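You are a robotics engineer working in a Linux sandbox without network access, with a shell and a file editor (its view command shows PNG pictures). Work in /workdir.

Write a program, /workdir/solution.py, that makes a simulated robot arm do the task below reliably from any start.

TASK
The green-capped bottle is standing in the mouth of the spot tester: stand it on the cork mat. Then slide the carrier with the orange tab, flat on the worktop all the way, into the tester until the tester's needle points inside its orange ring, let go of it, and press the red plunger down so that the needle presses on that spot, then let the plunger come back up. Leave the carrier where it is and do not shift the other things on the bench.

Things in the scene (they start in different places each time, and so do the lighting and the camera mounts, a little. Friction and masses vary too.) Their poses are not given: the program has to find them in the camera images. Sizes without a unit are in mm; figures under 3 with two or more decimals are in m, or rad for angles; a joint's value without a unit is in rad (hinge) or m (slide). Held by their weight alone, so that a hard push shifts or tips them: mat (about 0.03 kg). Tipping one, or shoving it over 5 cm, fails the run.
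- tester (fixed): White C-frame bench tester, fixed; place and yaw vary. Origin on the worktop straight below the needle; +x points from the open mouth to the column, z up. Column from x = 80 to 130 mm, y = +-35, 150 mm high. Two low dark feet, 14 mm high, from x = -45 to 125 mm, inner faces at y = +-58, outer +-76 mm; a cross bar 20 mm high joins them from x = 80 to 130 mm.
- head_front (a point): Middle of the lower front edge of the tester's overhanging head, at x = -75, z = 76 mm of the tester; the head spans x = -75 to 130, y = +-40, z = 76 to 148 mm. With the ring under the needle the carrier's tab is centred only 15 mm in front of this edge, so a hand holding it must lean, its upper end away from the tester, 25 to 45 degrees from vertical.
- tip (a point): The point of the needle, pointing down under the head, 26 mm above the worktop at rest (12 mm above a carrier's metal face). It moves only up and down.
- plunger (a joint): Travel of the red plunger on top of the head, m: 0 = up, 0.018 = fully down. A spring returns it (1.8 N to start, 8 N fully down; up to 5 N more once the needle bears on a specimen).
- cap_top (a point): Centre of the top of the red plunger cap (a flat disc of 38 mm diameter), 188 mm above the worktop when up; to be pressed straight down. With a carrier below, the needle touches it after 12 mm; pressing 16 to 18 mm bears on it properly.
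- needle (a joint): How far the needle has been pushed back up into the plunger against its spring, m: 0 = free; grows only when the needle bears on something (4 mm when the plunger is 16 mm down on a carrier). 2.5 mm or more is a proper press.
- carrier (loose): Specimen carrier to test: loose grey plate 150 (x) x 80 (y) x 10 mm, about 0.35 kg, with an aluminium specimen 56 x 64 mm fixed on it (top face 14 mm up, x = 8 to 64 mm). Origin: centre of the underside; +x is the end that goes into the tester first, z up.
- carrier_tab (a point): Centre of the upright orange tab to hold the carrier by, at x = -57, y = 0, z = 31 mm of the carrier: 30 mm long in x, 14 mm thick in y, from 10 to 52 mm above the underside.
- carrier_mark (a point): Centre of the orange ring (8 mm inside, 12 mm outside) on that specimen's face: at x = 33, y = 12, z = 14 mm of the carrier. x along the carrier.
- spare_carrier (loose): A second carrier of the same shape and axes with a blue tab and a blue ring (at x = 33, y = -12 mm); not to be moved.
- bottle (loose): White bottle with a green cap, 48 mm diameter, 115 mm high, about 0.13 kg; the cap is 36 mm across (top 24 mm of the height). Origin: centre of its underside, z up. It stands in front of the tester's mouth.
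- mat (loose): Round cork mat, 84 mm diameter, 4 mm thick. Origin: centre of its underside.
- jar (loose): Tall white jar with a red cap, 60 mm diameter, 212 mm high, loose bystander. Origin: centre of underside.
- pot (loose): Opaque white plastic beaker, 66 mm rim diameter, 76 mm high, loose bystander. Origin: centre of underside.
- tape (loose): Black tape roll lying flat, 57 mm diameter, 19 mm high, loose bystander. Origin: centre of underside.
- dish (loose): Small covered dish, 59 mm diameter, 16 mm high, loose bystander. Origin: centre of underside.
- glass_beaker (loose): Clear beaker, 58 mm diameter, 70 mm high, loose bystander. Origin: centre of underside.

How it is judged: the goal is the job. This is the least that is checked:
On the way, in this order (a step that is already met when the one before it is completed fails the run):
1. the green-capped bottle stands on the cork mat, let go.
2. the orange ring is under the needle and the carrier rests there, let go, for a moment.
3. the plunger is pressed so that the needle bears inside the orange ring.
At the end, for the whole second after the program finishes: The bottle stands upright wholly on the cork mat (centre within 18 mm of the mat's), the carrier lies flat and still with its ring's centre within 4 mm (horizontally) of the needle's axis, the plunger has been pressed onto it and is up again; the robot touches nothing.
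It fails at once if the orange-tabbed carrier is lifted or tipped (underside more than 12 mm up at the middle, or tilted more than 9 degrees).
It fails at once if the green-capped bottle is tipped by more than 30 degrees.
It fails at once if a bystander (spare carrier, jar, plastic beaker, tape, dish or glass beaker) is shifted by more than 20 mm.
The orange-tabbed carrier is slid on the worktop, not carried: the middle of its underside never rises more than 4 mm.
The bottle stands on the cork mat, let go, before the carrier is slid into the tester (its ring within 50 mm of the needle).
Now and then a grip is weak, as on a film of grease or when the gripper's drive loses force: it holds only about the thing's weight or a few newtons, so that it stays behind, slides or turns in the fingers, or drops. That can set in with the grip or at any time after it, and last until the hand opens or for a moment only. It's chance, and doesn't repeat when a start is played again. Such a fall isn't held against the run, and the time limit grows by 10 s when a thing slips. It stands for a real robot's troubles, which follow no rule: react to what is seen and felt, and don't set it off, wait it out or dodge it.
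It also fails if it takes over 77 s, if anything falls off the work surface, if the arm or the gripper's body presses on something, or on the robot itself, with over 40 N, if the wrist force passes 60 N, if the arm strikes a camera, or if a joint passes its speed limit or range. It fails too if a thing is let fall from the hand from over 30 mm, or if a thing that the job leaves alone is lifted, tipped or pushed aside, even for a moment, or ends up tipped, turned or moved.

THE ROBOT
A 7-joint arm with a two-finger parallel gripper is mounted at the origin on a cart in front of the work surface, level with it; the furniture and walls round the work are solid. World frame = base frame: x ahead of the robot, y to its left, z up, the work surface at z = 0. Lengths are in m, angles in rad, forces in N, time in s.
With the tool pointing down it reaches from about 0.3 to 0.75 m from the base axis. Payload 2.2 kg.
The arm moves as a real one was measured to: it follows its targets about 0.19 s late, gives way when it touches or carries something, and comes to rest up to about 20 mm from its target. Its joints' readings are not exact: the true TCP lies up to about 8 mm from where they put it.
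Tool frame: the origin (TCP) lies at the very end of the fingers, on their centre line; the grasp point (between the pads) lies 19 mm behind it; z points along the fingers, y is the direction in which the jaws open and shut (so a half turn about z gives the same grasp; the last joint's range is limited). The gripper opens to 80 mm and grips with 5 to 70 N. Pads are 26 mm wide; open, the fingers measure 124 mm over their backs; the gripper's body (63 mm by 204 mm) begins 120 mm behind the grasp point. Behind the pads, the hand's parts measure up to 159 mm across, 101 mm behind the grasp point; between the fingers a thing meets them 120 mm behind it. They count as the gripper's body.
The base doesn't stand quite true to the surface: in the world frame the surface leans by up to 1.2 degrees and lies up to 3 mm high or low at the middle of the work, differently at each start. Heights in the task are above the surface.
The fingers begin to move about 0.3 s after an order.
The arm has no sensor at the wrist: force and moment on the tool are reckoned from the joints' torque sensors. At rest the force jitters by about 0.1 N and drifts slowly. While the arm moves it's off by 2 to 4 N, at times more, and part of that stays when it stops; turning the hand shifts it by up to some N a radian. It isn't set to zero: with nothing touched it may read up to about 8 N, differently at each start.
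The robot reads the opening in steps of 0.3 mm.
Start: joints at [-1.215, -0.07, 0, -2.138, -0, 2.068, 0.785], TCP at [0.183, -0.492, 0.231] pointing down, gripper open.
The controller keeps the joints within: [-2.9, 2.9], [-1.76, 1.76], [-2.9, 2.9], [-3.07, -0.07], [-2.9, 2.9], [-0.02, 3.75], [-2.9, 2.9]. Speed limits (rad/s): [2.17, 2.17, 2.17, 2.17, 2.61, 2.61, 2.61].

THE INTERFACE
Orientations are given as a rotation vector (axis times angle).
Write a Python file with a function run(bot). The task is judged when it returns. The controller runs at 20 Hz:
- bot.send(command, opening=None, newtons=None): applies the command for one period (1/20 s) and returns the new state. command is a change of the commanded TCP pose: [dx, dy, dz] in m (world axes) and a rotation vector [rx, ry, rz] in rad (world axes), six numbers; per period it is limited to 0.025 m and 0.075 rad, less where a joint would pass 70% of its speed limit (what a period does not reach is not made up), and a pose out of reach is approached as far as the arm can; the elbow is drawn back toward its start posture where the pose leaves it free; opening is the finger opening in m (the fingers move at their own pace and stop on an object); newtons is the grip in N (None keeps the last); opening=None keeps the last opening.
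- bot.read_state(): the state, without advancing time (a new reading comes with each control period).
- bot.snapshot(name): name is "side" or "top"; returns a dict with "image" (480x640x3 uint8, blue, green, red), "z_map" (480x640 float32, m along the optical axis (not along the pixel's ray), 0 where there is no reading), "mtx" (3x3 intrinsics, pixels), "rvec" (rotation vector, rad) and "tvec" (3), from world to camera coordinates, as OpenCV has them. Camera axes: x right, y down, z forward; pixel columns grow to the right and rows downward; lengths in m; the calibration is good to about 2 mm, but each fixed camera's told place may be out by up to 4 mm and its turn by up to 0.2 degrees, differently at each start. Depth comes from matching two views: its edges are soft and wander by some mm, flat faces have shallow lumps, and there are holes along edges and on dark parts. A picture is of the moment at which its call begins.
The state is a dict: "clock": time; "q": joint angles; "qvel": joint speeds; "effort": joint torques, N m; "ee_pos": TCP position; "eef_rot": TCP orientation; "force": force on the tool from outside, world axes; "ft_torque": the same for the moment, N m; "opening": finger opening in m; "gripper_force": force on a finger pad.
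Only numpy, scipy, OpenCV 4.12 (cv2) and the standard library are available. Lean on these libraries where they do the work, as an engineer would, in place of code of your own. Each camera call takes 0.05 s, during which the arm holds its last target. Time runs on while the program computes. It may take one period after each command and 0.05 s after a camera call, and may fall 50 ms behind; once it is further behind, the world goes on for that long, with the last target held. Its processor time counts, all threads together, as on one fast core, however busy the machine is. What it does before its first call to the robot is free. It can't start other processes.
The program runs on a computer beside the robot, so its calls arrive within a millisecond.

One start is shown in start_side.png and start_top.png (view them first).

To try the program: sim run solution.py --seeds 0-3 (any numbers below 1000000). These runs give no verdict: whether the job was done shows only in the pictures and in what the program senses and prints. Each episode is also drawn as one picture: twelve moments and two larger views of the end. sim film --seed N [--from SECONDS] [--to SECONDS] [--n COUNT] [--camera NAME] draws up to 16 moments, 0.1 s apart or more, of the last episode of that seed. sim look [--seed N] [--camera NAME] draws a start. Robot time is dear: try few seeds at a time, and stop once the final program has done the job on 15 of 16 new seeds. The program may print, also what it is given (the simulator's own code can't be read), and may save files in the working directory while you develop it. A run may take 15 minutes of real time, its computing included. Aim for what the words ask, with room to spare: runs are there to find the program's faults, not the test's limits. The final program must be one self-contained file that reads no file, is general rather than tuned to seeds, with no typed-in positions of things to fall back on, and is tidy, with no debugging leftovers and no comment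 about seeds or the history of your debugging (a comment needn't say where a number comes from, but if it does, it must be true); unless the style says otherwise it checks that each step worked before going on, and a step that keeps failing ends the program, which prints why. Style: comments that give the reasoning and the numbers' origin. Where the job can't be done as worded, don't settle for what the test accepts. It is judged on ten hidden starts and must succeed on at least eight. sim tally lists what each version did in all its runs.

View /workdir/start_side.png

View /workdir/start_top.png

```bash
cd /workdir; ls -la; sim --help; sim run --help; sim look --help; sim film --help; nproc; python3 -V
```

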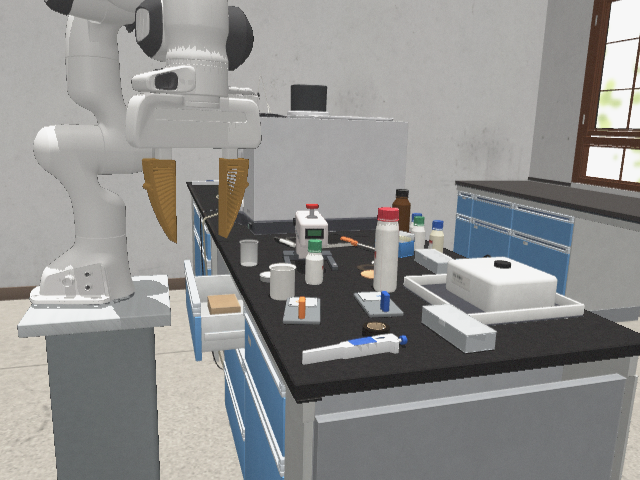

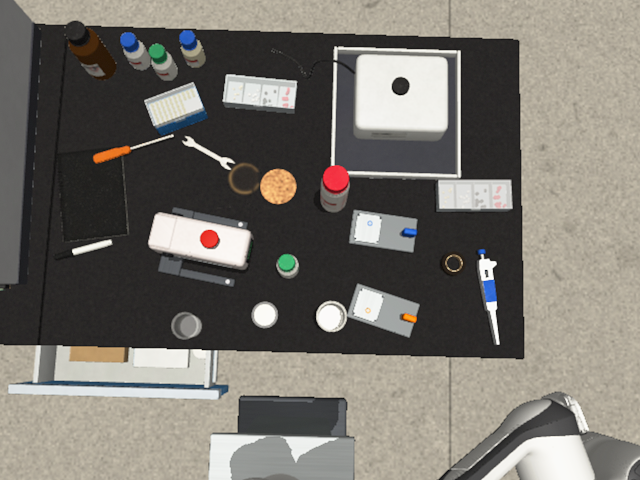

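```text
total 852
drwxr-xr-x  3 agent agent   4096 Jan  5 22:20 .
drwxr-xr-x 23 root  root    4096 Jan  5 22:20 ..
drwxr-xr-x  2 agent agent   4096 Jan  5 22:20 pics
-rw-r--r--  1 agent agent 457199 Jan  1  1970 start_side.png
-rw-r--r--  1 agent agent 401284 Jan  1  1970 start_top.png
usage: sim [-h] {run,look,film,tally} ...

positional arguments:
  {run,look,film,tally}

options:
  -h, --help            show this help message and exit
usage: sim run [-h] [--seeds SEEDS] [--film] program

positional arguments:
  program

options:
  -h, --help     show this help message and exit
  --seeds SEEDS
  --film
usage: sim look [-h] [--seed SEED] [--camera CAMERA]

options:
  -h, --help       show this help message and exit
  --seed SEED
  --camera CAMERA
usage: sim film [-h] [--seed SEED] [--from START] [--to STOP] [--n N]
                [--camera CAMERA]

options:
  -h, --help       show this help message and exit
  --seed SEED
  --from START
  --to STOP
  --n N
  --camera CAMERA
4
Python 3.13.15
```

```bash
cd /workdir; mkdir -p data; cat > grab.py <<'E'
import numpy as np, pickle, os, time
def run(bot):
    d={'state':bot.read_state()}
    for n in ('top','side'):
        d[n]=[bot.snapshot(n) for _ in range(3)]
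    k=len(os.listdir('data'))
    h=int(d['top'][0]['image'].sum())
    pickle.dump(d,open('data/s_%d_%d.pkl'%(time.time()*1000,h),'wb'))
    print(h,d['state'],d['top'][0]['mtx'],d['top'][0]['rvec'],d['top'][0]['tvec'])
E
time sim run grab.py --seeds 0-7; ls data pics
```

```text
seed 0: ran (1.6 s)
  peaks (forces smoothed over 0.04 s; joint_speed as a share of its limit): {'wrist_N': 0.07, 'joint_speed': 0.0}
  printed:
    106778864 {'clock': 0.0, 'q': array([-1.21501430e+00, -6.37126138e-02,  2.74233700e-05, -2.14128350e+00,
            2.09589240e-08,  2.06737641e+00,  7.85026939e-01]), 'qvel': array([-9.37547448e-04, -2.14978955e-04, -1.09153236e-03,  2.87252178e-04,
            4.65144396e-04,  1.19820751e-03, -3.76968337e-05]), 'effort': array([ -1.86945549, -31.49490498,  -1.90261714,  26.45765945,
             0.1672937 ,   3.59141659,   0.17364726]), 'ee_pos': array([ 0.18211809, -0.49005792,  0.22618353]), 'eef_rot': array([-2.57467976,  1.78995452,  0.01312566]), 'force': array([ 2.36851501,  2.62698472, -4.27738282]), 'ft_torque': array([ 0.41161853, -0.19535939,  0.10697224]), 'gripper_force': 0.0, 'opening': 0.08045999999999999} [[633.01892065   0.         318.99989923]
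     [  0.         633.01892065 247.01781271]
     [  0.           0.           1.        ]] [ 2.15258807 -2.14512863  0.13212103] [-0.0485953   0.56962651  1.37333395]
seed 1: ran (1.6 s)
  peaks (forces smoothed over 0.04 s; joint_speed as a share of its limit): {'wrist_N': 0.08, 'joint_speed': 0.0}
  printed:
    106814570 {'clock': 0.0, 'q': array([-1.21499717e+00, -6.37142383e-02,  3.15288079e-06, -2.14130759e+00,
            4.78481852e-06,  2.06741545e+00,  7.84992838e-01]), 'qvel': array([-0.0005914 , -0.00058077,  0.00112637,  0.00047319,  0.00073635,
            0.00040247, -0.00020587]), 'effort': array([ 1.25121480e+00, -3.01663917e+01,  1.24998754e+00,  2.34896506e+01,
            6.61392768e-01,  2.41705759e+00,  2.88244855e-02]), 'ee_pos': array([ 0.18211654, -0.49006074,  0.22617659]), 'eef_rot': array([-2.57470575,  1.78992536,  0.01309904]), 'force': array([-0.140711  , -3.87709457, -1.14001818]), 'ft_torque': array([-0.01129446,  0.00343218, -0.02848412]), 'gripper_force': 0.0, 'opening': 0.08045999999999999} [[633.01892065   0.         318.99989923]
     [  0.         633.01892065 247.01781271]
     [  0.           0.           1.        ]] [ 2.15808237 -2.1991285   0.10817334] [-0.0563965   0.53916966  1.38879612]
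seed 2: ran (1.6 s)
  peaks (forces smoothed over 0.04 s; joint_speed as a share of its limit): {'wrist_N': 0.07, 'joint_speed': 0.0}
  printed:
    107204597 {'clock': 0.0, 'q': array([-1.21497365e+00, -6.36922497e-02,  1.44729426e-05, -2.14128373e+00,
           -1.40744729e-05,  2.06743794e+00,  7.85004120e-01]), 'qvel': array([ 3.53909487e-04,  4.15213691e-04, -1.53136347e-04, -4.59592472e-04,
            4.97896382e-04,  1.49069702e-04, -7.13985382e-05]), 'effort': array([ -0.10780536, -31.18195728,  -0.14382921,  25.59346538,
             0.30933541,   3.03061926,   0.0707125 ]), 'ee_pos': array([ 0.1821346 , -0.49006992,  0.226178  ]), 'eef_rot': array([-2.57475819,  1.78989958,  0.01308344]), 'force': array([-0.19430062, -0.34879992, -4.03605018]), 'ft_torque': array([ 0.09462887, -0.30469341,  0.02023787]), 'gripper_force': 0.0, 'opening': 0.08045999999999999} [[633.01892065   0.         318.99989923]
     [  0.         633.01892065 247.01781271]
     [  0.           0.           1.        ]] [ 2.11267727 -2.17745881  0.12114023] [-0.04242081  0.55403784  1.39628756]
seed 3: ran (1.6 s)
  peaks (forces smoothed over 0.04 s; joint_speed as a share of its limit): {'wrist_N': 0.08, 'joint_speed': 0.0}
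  printed:
    106349468 {'clock': 0.0, 'q': array([-1.21499026e+00, -6.37421723e-02,  2.72636524e-05, -2.14131082e+00,
            2.81028291e-05,  2.06740466e+00,  7.85009743e-01]), 'qvel': array([-1.19140206e-04,  5.82614009e-04, -5.24886139e-05,  1.21140182e-04,
           -2.61599886e-04,  3.44153738e-04,  2.21018320e-04]), 'effort': array([ -1.62312242, -28.29275327,  -1.71091204,  22.7990926 ,
             0.39503163,   2.50949829,   0.13689884]), 'ee_pos': array([ 0.18213603, -0.4900516 ,  0.22618879]), 'eef_rot': array([-2.57470235,  1.78991758,  0.01306439]), 'force': array([1.65729635, 0.90395831, 1.93341738]), 'ft_torque': array([-0.0187047 , -0.12141878,  0.06649621]), 'gripper_force': 0.0, 'opening': 0.08045999999999999} [[633.01892065   0.         318.99989923]
     [  0.         633.01892065 247.01781271]
     [  0.           0.           1.        ]] [ 2.13268893 -2.16083648  0.13387324] [-0.050219    0.5491674   1.38563608]
seed 4: ran (1.6 s)
  peaks (forces smoothed over 0.04 s; joint_speed as a share of its limit): {'wrist_N': 0.05, 'joint_speed': 0.0}
  printed:
    108429842 {'clock': 0.0, 'q': array([-1.21499281e+00, -6.37276655e-02,  9.40556916e-06, -2.14128815e+00,
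            8.40184093e-06,  2.06740398e+00,  7.84972072e-01]), 'qvel': array([-0.00015026, -0.00039188, -0.00014371, -0.00029654,  0.00015451,
           -0.0010045 ,  0.00018878]), 'effort': array([  2.86528162, -29.90016423,   2.80884099,  24.402873  ,
             1.63135696,   2.91911593,   0.28171849]), 'ee_pos': array([ 0.18212462, -0.4900643 ,  0.22619159]), 'eef_rot': array([-2.57474049,  1.78989296,  0.013069  ]), 'force': array([-5.15735216, -1.25972856, -1.08386397]), 'ft_torque': array([-0.22371165,  0.72491886,  0.25619564]), 'gripper_force': 0.0, 'opening': 0.08045999999999999} [[633.01892065   0.         318.99989923]
     [  0.         633.01892065 247.01781271]
     [  0.           0.           1.        ]] [ 2.12952259 -2.19616293  0.14436266] [-0.05165059  0.57822784  1.37144201]
seed 5: ran (1.6 s)
  peaks (forces smoothed over 0.04 s; joint_speed as a share of its limit): {'wrist_N': 0.06, 'joint_speed': 0.0}
  printed:
    109757839 {'clock': 0.0, 'q': array([-1.21498918e+00, -6.36946882e-02,  4.95097277e-06, -2.14130454e+00,
            1.16666352e-05,  2.06739769e+00,  7.84966861e-01]), 'qvel': array([-0.00053108, -0.00063398,  0.00010138,  0.00039243,  0.00045101,
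           -0.0012308 , -0.00052986]), 'effort': array([  0.73756814, -28.77304582,   0.66158319,  22.76056968,
             0.90669439,   1.65699257,  -0.23421361]), 'ee_pos': array([ 0.18212061, -0.49005246,  0.22616627]), 'eef_rot': array([-2.57471456,  1.78986952,  0.01313766]), 'force': array([-0.19976658, -2.79844965, -0.83677506]), 'ft_torque': array([-0.99155977,  0.16073408, -0.29329659]), 'gripper_force': 0.0, 'opening': 0.08045999999999999} [[633.01892065   0.         318.99989923]
     [  0.         633.01892065 247.01781271]
     [  0.           0.           1.        ]] [ 2.12165235 -2.16345662  0.13364521] [-0.05166448  0.56167548  1.3927643 ]
seed 6: ran (1.6 s)
  peaks (forces smoothed over 0.04 s; joint_speed as a share of its limit): {'wrist_N': 0.06, 'joint_speed': 0.0}
  printed:
    105556559 {'clock': 0.0, 'q': array([-1.21501580e+00, -6.37234155e-02,  4.34363975e-06, -2.14129630e+00,
           -1.96611245e-05,  2.06742990e+00,  7.84996782e-01]), 'qvel': array([ 1.57010538e-04, -3.00554424e-04, -3.75834106e-04,  6.56768455e-04,
            4.21330882e-05, -3.07844202e-04,  2.45051584e-06]), 'effort': array([  0.53914721, -29.20919781,   0.50473777,  25.1694578 ,
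             0.11610298,   3.76461125,  -0.60827383]), 'ee_pos': array([ 0.18210625, -0.49007559,  0.22618782]), 'eef_rot': array([-2.57472805,  1.78995926,  0.01307343]), 'force': array([-0.57631829,  4.10690887,  0.29799923]), 'ft_torque': array([ 0.62291668,  0.13586815, -0.65709715]), 'gripper_force': 0.0, 'opening': 0.08045999999999999} [[633.01892065   0.         318.99989923]
     [  0.         633.01892065 247.01781271]
     [  0.           0.           1.        ]] [ 2.18516451 -2.13645094  0.11081458] [-0.07984913  0.54770712  1.41001817]
seed 7: ran (1.6 s)
  peaks (forces smoothed over 0.04 s; joint_speed as a share of its limit): {'wrist_N': 0.06, 'joint_speed': 0.0}
  printed:
    105534081 {'clock': 0.0, 'q': array([-1.21500957e+00, -6.36915108e-02,  6.72598755e-06, -2.14131940e+00,
            8.50205366e-06,  2.06739790e+00,  7.84995858e-01]), 'qvel': array([-0.00017844,  0.00042272,  0.00010237, -0.00025432,  0.00051883,
            0.00070472, -0.00063887]), 'effort': array([ -0.23808292, -28.96637675,  -0.34368106,  22.78691393,
             0.49067152,   2.04426364,  -0.07022471]), 'ee_pos': array([ 0.18210848, -0.4900499 ,  0.22615778]), 'eef_rot': array([-2.57466685,  1.78992437,  0.01316322]), 'force': array([ 0.98361849, -2.76978807,  0.07769406]), 'ft_torque': array([-0.32565027, -0.11560091, -0.12617302]), 'gripper_force': 0.0, 'opening': 0.08045999999999999} [[633.01892065   0.         318.99989923]
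     [  0.         633.01892065 247.01781271]
     [  0.           0.           1.        ]] [ 2.14546397 -2.18043537  0.14361481] [-0.07539577  0.54680944  1.36907577]
8 run
data:
s_1799187826639_106349468.pkl
s_1799187826677_106778864.pkl
s_1799187826751_106814570.pkl
s_1799187829230_107204597.pkl
s_1799187834673_108429842.pkl
s_1799187834686_109757839.pkl
s_1799187834785_105556559.pkl
s_1799187836983_105534081.pkl

pics:

real	0m17.913s
user	0m0.021s
sys	0m0.005s
```

```bash
cd /workdir; i=0; for h in 106778864 106814570 107204597 106349468 108429842 109757839 105556559 105534081; do mv data/s_*_$h.pkl data/s$i.pkl; i=$((i+1)); done; ls . pics; cat > v.py <<'E'
import pickle,cv2,numpy as np
D=[pickle.load(open(f'data/s{i}.pkl','rb')) for i in range(8)]
t=[cv2.resize(d['top'][0]['image'][90:380,90:520],None,fx=1.6,fy=1.6,interpolation=cv2.INTER_CUBIC) for d in D]
cv2.imwrite('a.png',np.vstack([np.hstack(t[i:i+2]) for i in range(0,8,2)]))
t=[cv2.resize(d['side'][0]['image'][170:380,190:520],None,fx=2.1,fy=2.1,interpolation=cv2.INTER_CUBIC) for d in D]
cv2.imwrite('b.png',np.vstack([np.hstack(t[i:i+2]) for i in range(0,8,2)]))
for n in('top','side'):
  s=D[0][n][0];R=cv2.Rodrigues(s['rvec'])[0];print(s['mtx'],R,-R.T@s['tvec'])
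  print(np.std(D[0][n][0]['image'].astype(float)-D[0][n][1]['image']), np.median(abs(D[0][n][0]['z_map']-D[0][n][1]['z_map'])))
E
python3 v.py
```

View /workdir/a.png

View /workdir/b.png

```text
.:
data
grab.py
pics
start_side.png
start_top.png

pics:
[[633.01892065   0.         318.99989923]
 [  0.         633.01892065 247.01781271]
 [  0.           0.           1.        ]] [[ 0.00406086 -0.99995195 -0.00892254]
 [-0.99129909 -0.00285148 -0.13159783]
 [ 0.13156606  0.00937931 -0.99126303]] [ 0.38418344 -0.05984961  1.43586319]
1.0595746258333856 0.004357338
[[529.49732296   0.         322.51529976]
 [  0.         529.49732296 237.36246074]
 [  0.           0.           1.        ]] [[ 0.9416756  -0.33554744 -0.02559274]
 [-0.09032327 -0.17875571 -0.97973879]
 [ 0.32417399  0.92490773 -0.19863763]] [ 0.11702931 -1.28691182  0.39687598]
2.238033518710917 0.0027854443
```

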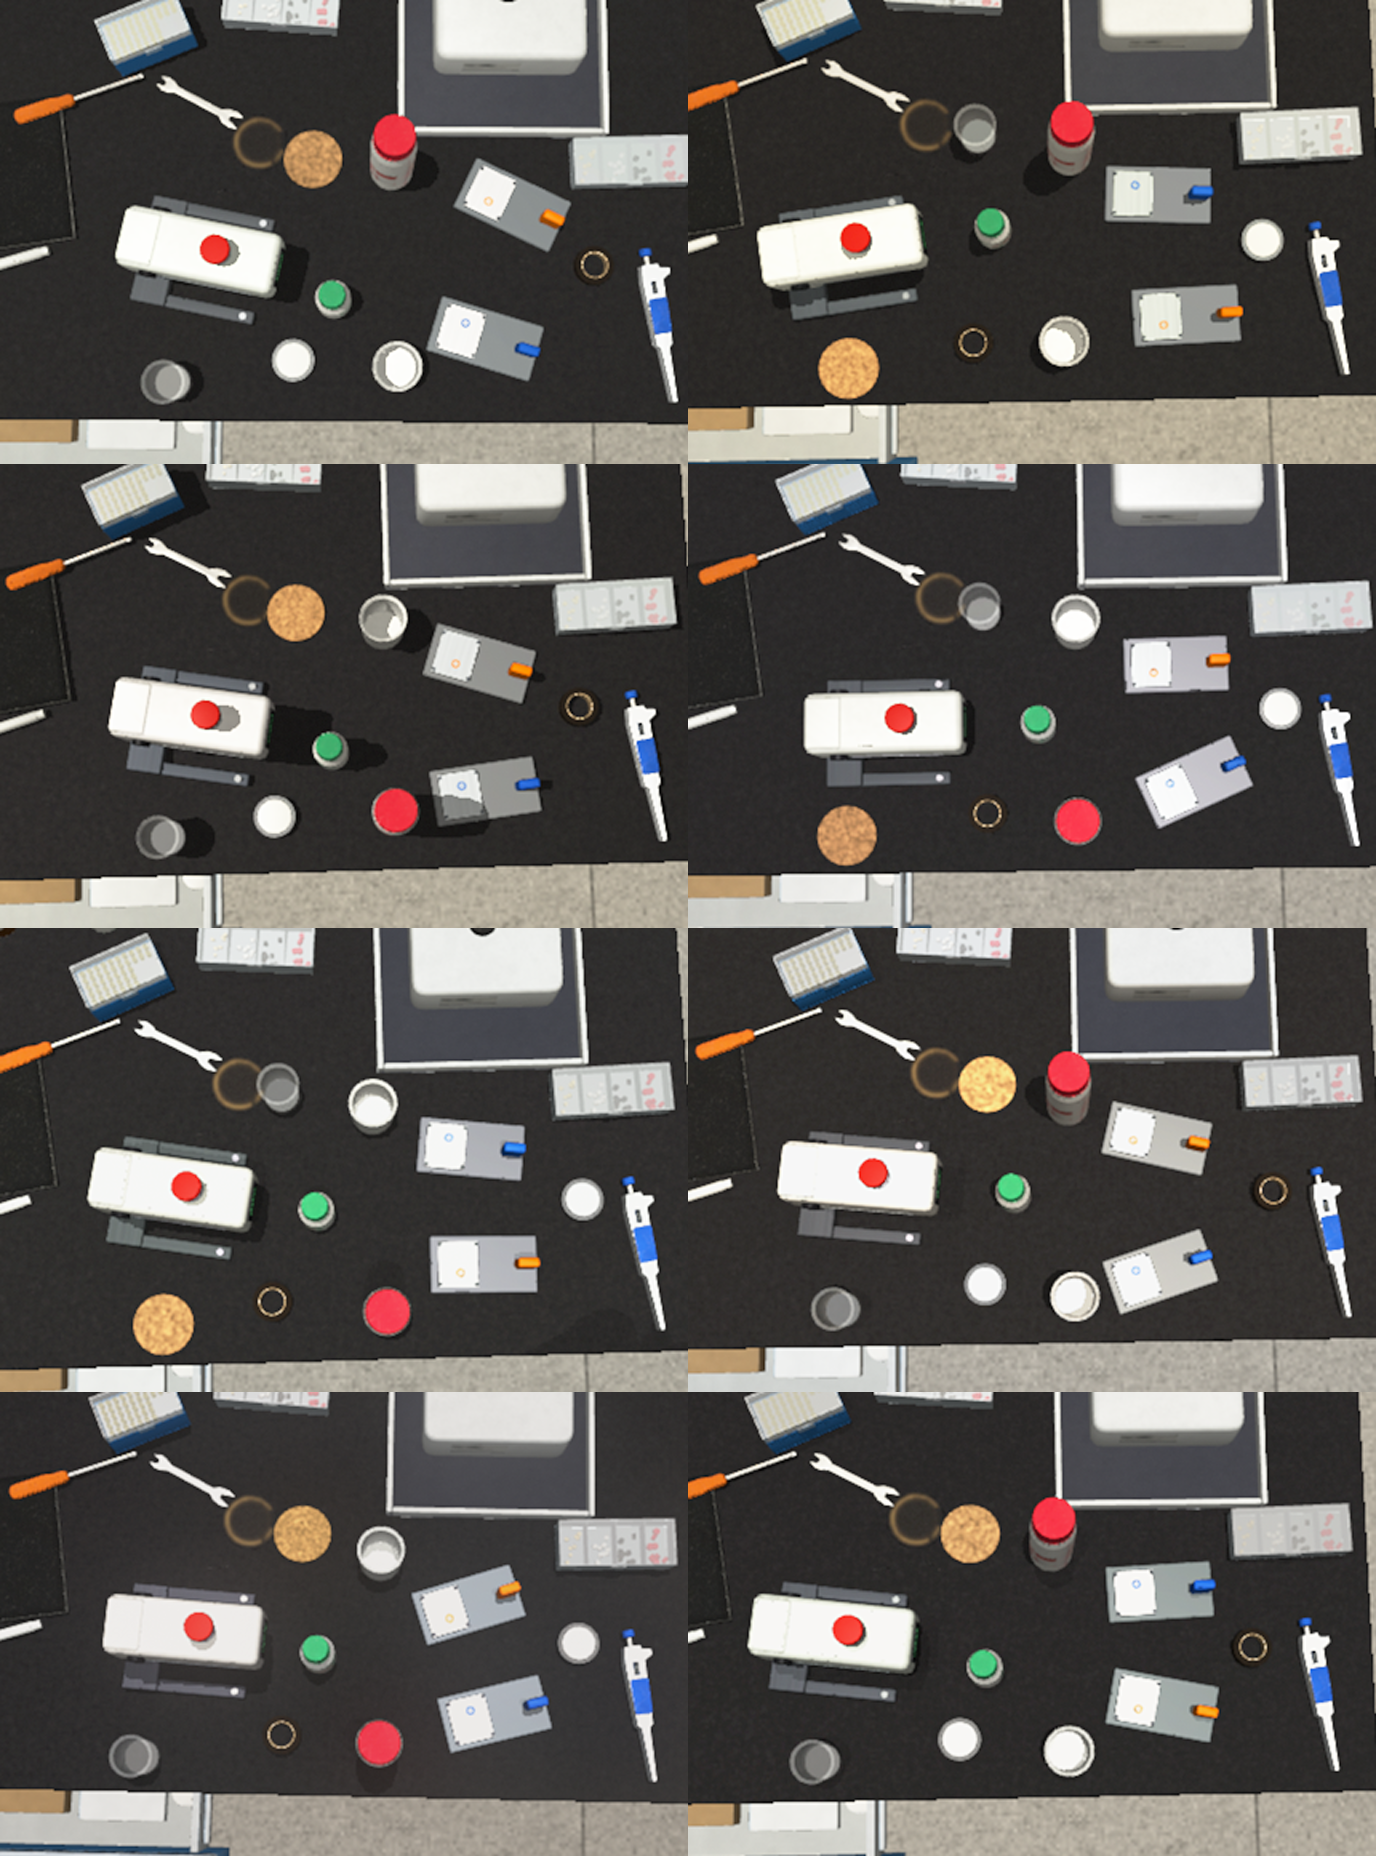

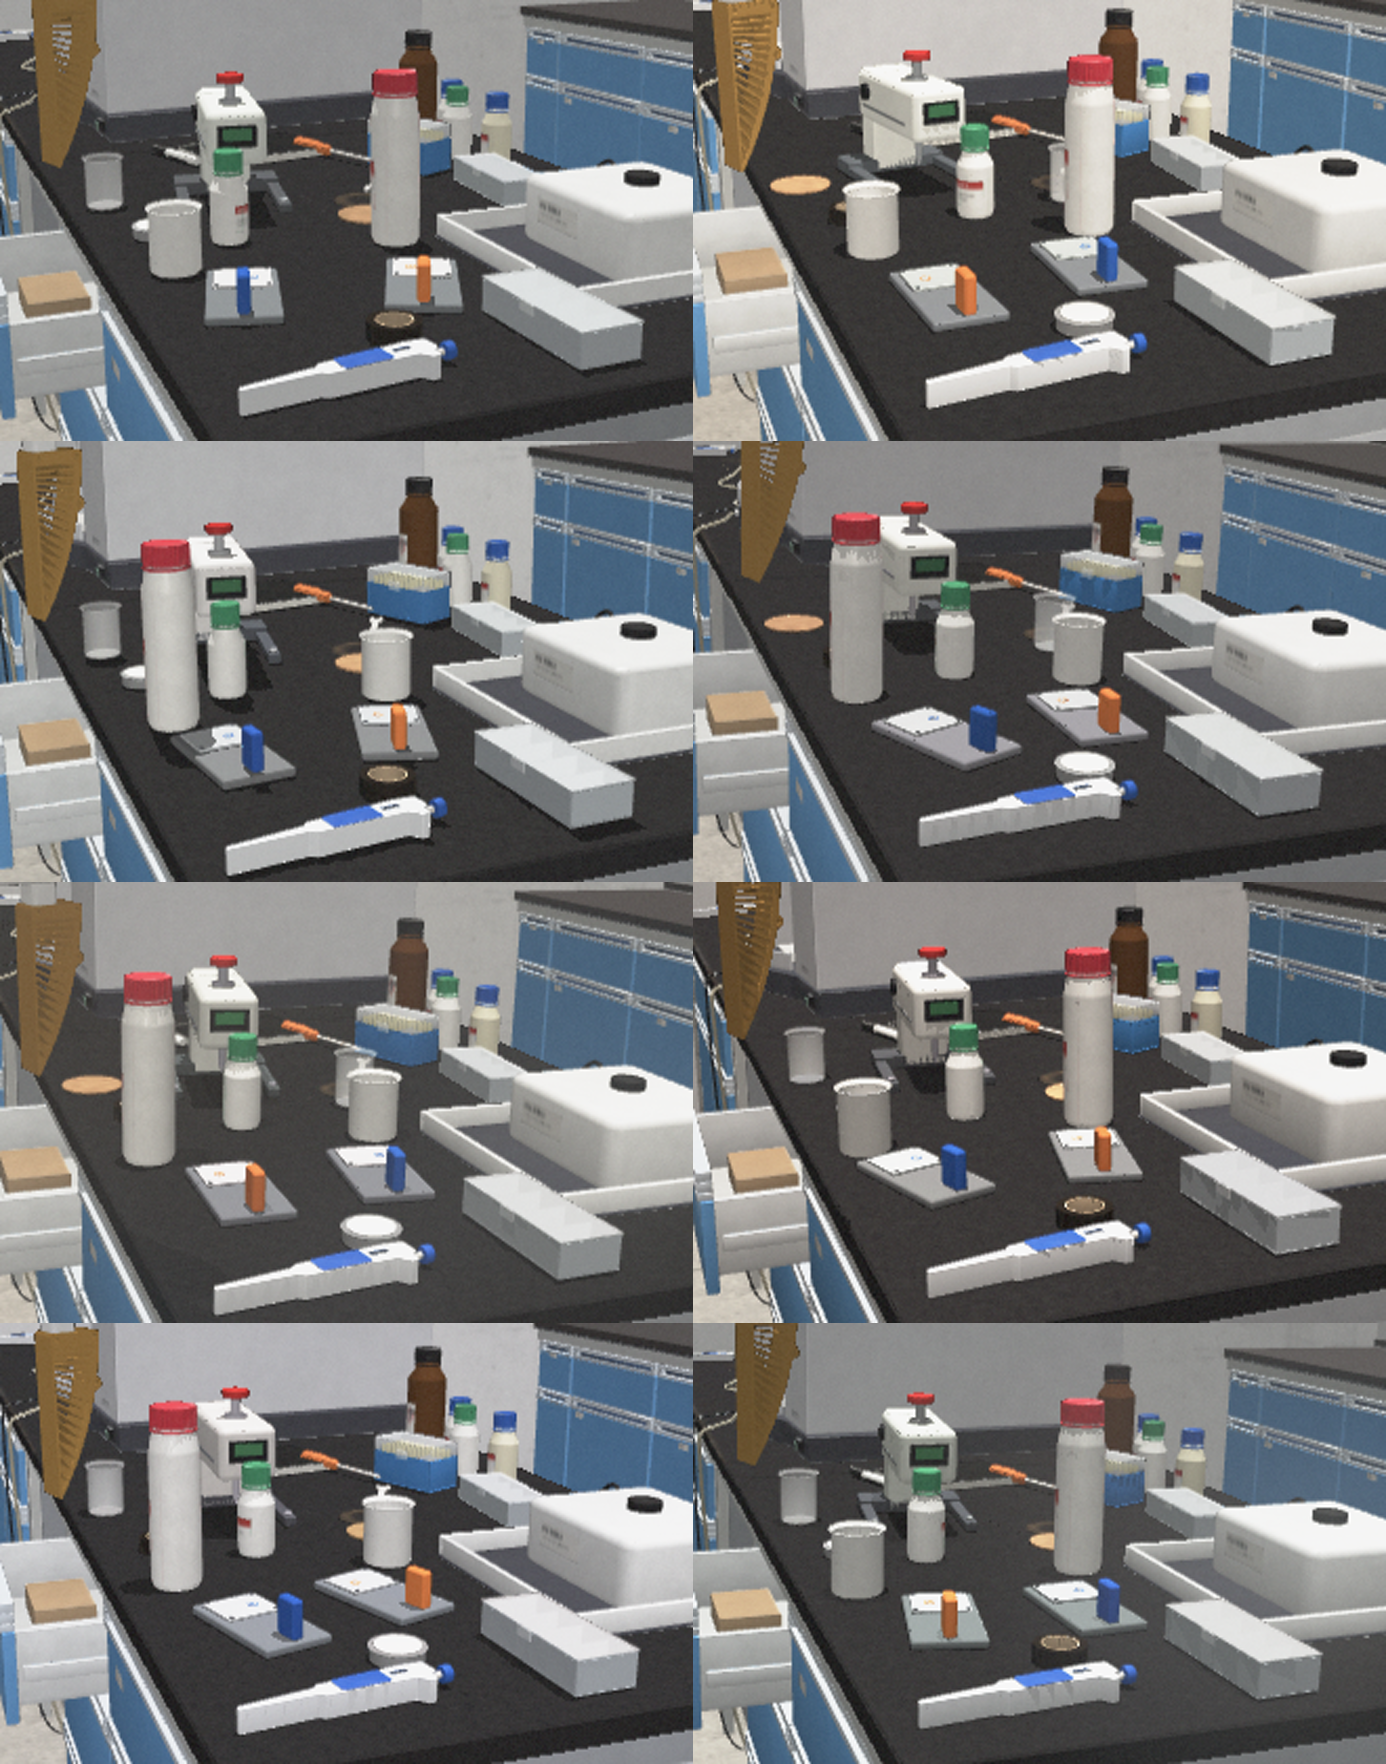

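```bash
cd /workdir; cat > v.py <<'E'
import pickle,cv2,numpy as np
D=[pickle.load(open(f'data/s{i}.pkl','rb')) for i in range(8)]
def cloud(s):
    R=cv2.Rodrigues(s['rvec'])[0];K=s['mtx'];v,u=np.mgrid[:480,:640]
    z=s['z_map'];P=np.dstack([(u-K[0,2])/K[0,0]*z,(v-K[1,2])/K[1,1]*z,z])
    return (P-s['tvec'])@R
d=D[0]
im=np.mean([s['image'] for s in d['top']],0).astype(np.uint8)
a=cv2.resize(im[195:305,150:330],None,fx=7,fy=7,interpolation=cv2.INTER_NEAREST)
b=cv2.resize(im[175:265,320:500],None,fx=7,fy=7,interpolation=cv2.INTER_NEAREST)
cv2.imwrite('a.png',np.vstack([a,b]))
o=[]
for k in (0,1):
  P=cloud(d['top'][k]);h=P[...,2]
  c=cv2.applyColorMap(np.clip((h+.02)/(.08 if k else .25)*255,0,255).astype(np.uint8),cv2.COLORMAP_TURBO);c[d['top'][k]['z_map']==0]=0
  o.append(cv2.resize(c[:380],None,fx=2,fy=2,interpolation=cv2.INTER_NEAREST))
cv2.imwrite('b.png',np.vstack(o))
for uv in[(224,246),(297,274),(285,189),(336,174),(436,226),(420,308),(338,319),(193,328)]:print(uv,P[uv[1],uv[0]])
E
python3 v.py
```

View /workdir/a.png

View /workdir/b.png

```text
(224, 246) [0.55168416 0.14164461 0.18518876]
(297, 274) [ 0.50184962 -0.001776    0.12084576]
(285, 189) [ 7.10205317e-01  3.30973181e-02 -1.42911337e-04]
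(336, 174) [ 0.69271292 -0.08135221  0.21147327]
(436, 226) [ 0.61618283 -0.30605236  0.04785255]
(420, 308) [ 0.43514604 -0.26866067  0.04042259]
(338, 319) [ 0.41111574 -0.08961326  0.00651999]
(193, 328) [0.38978573 0.23592171 0.00524606]
```

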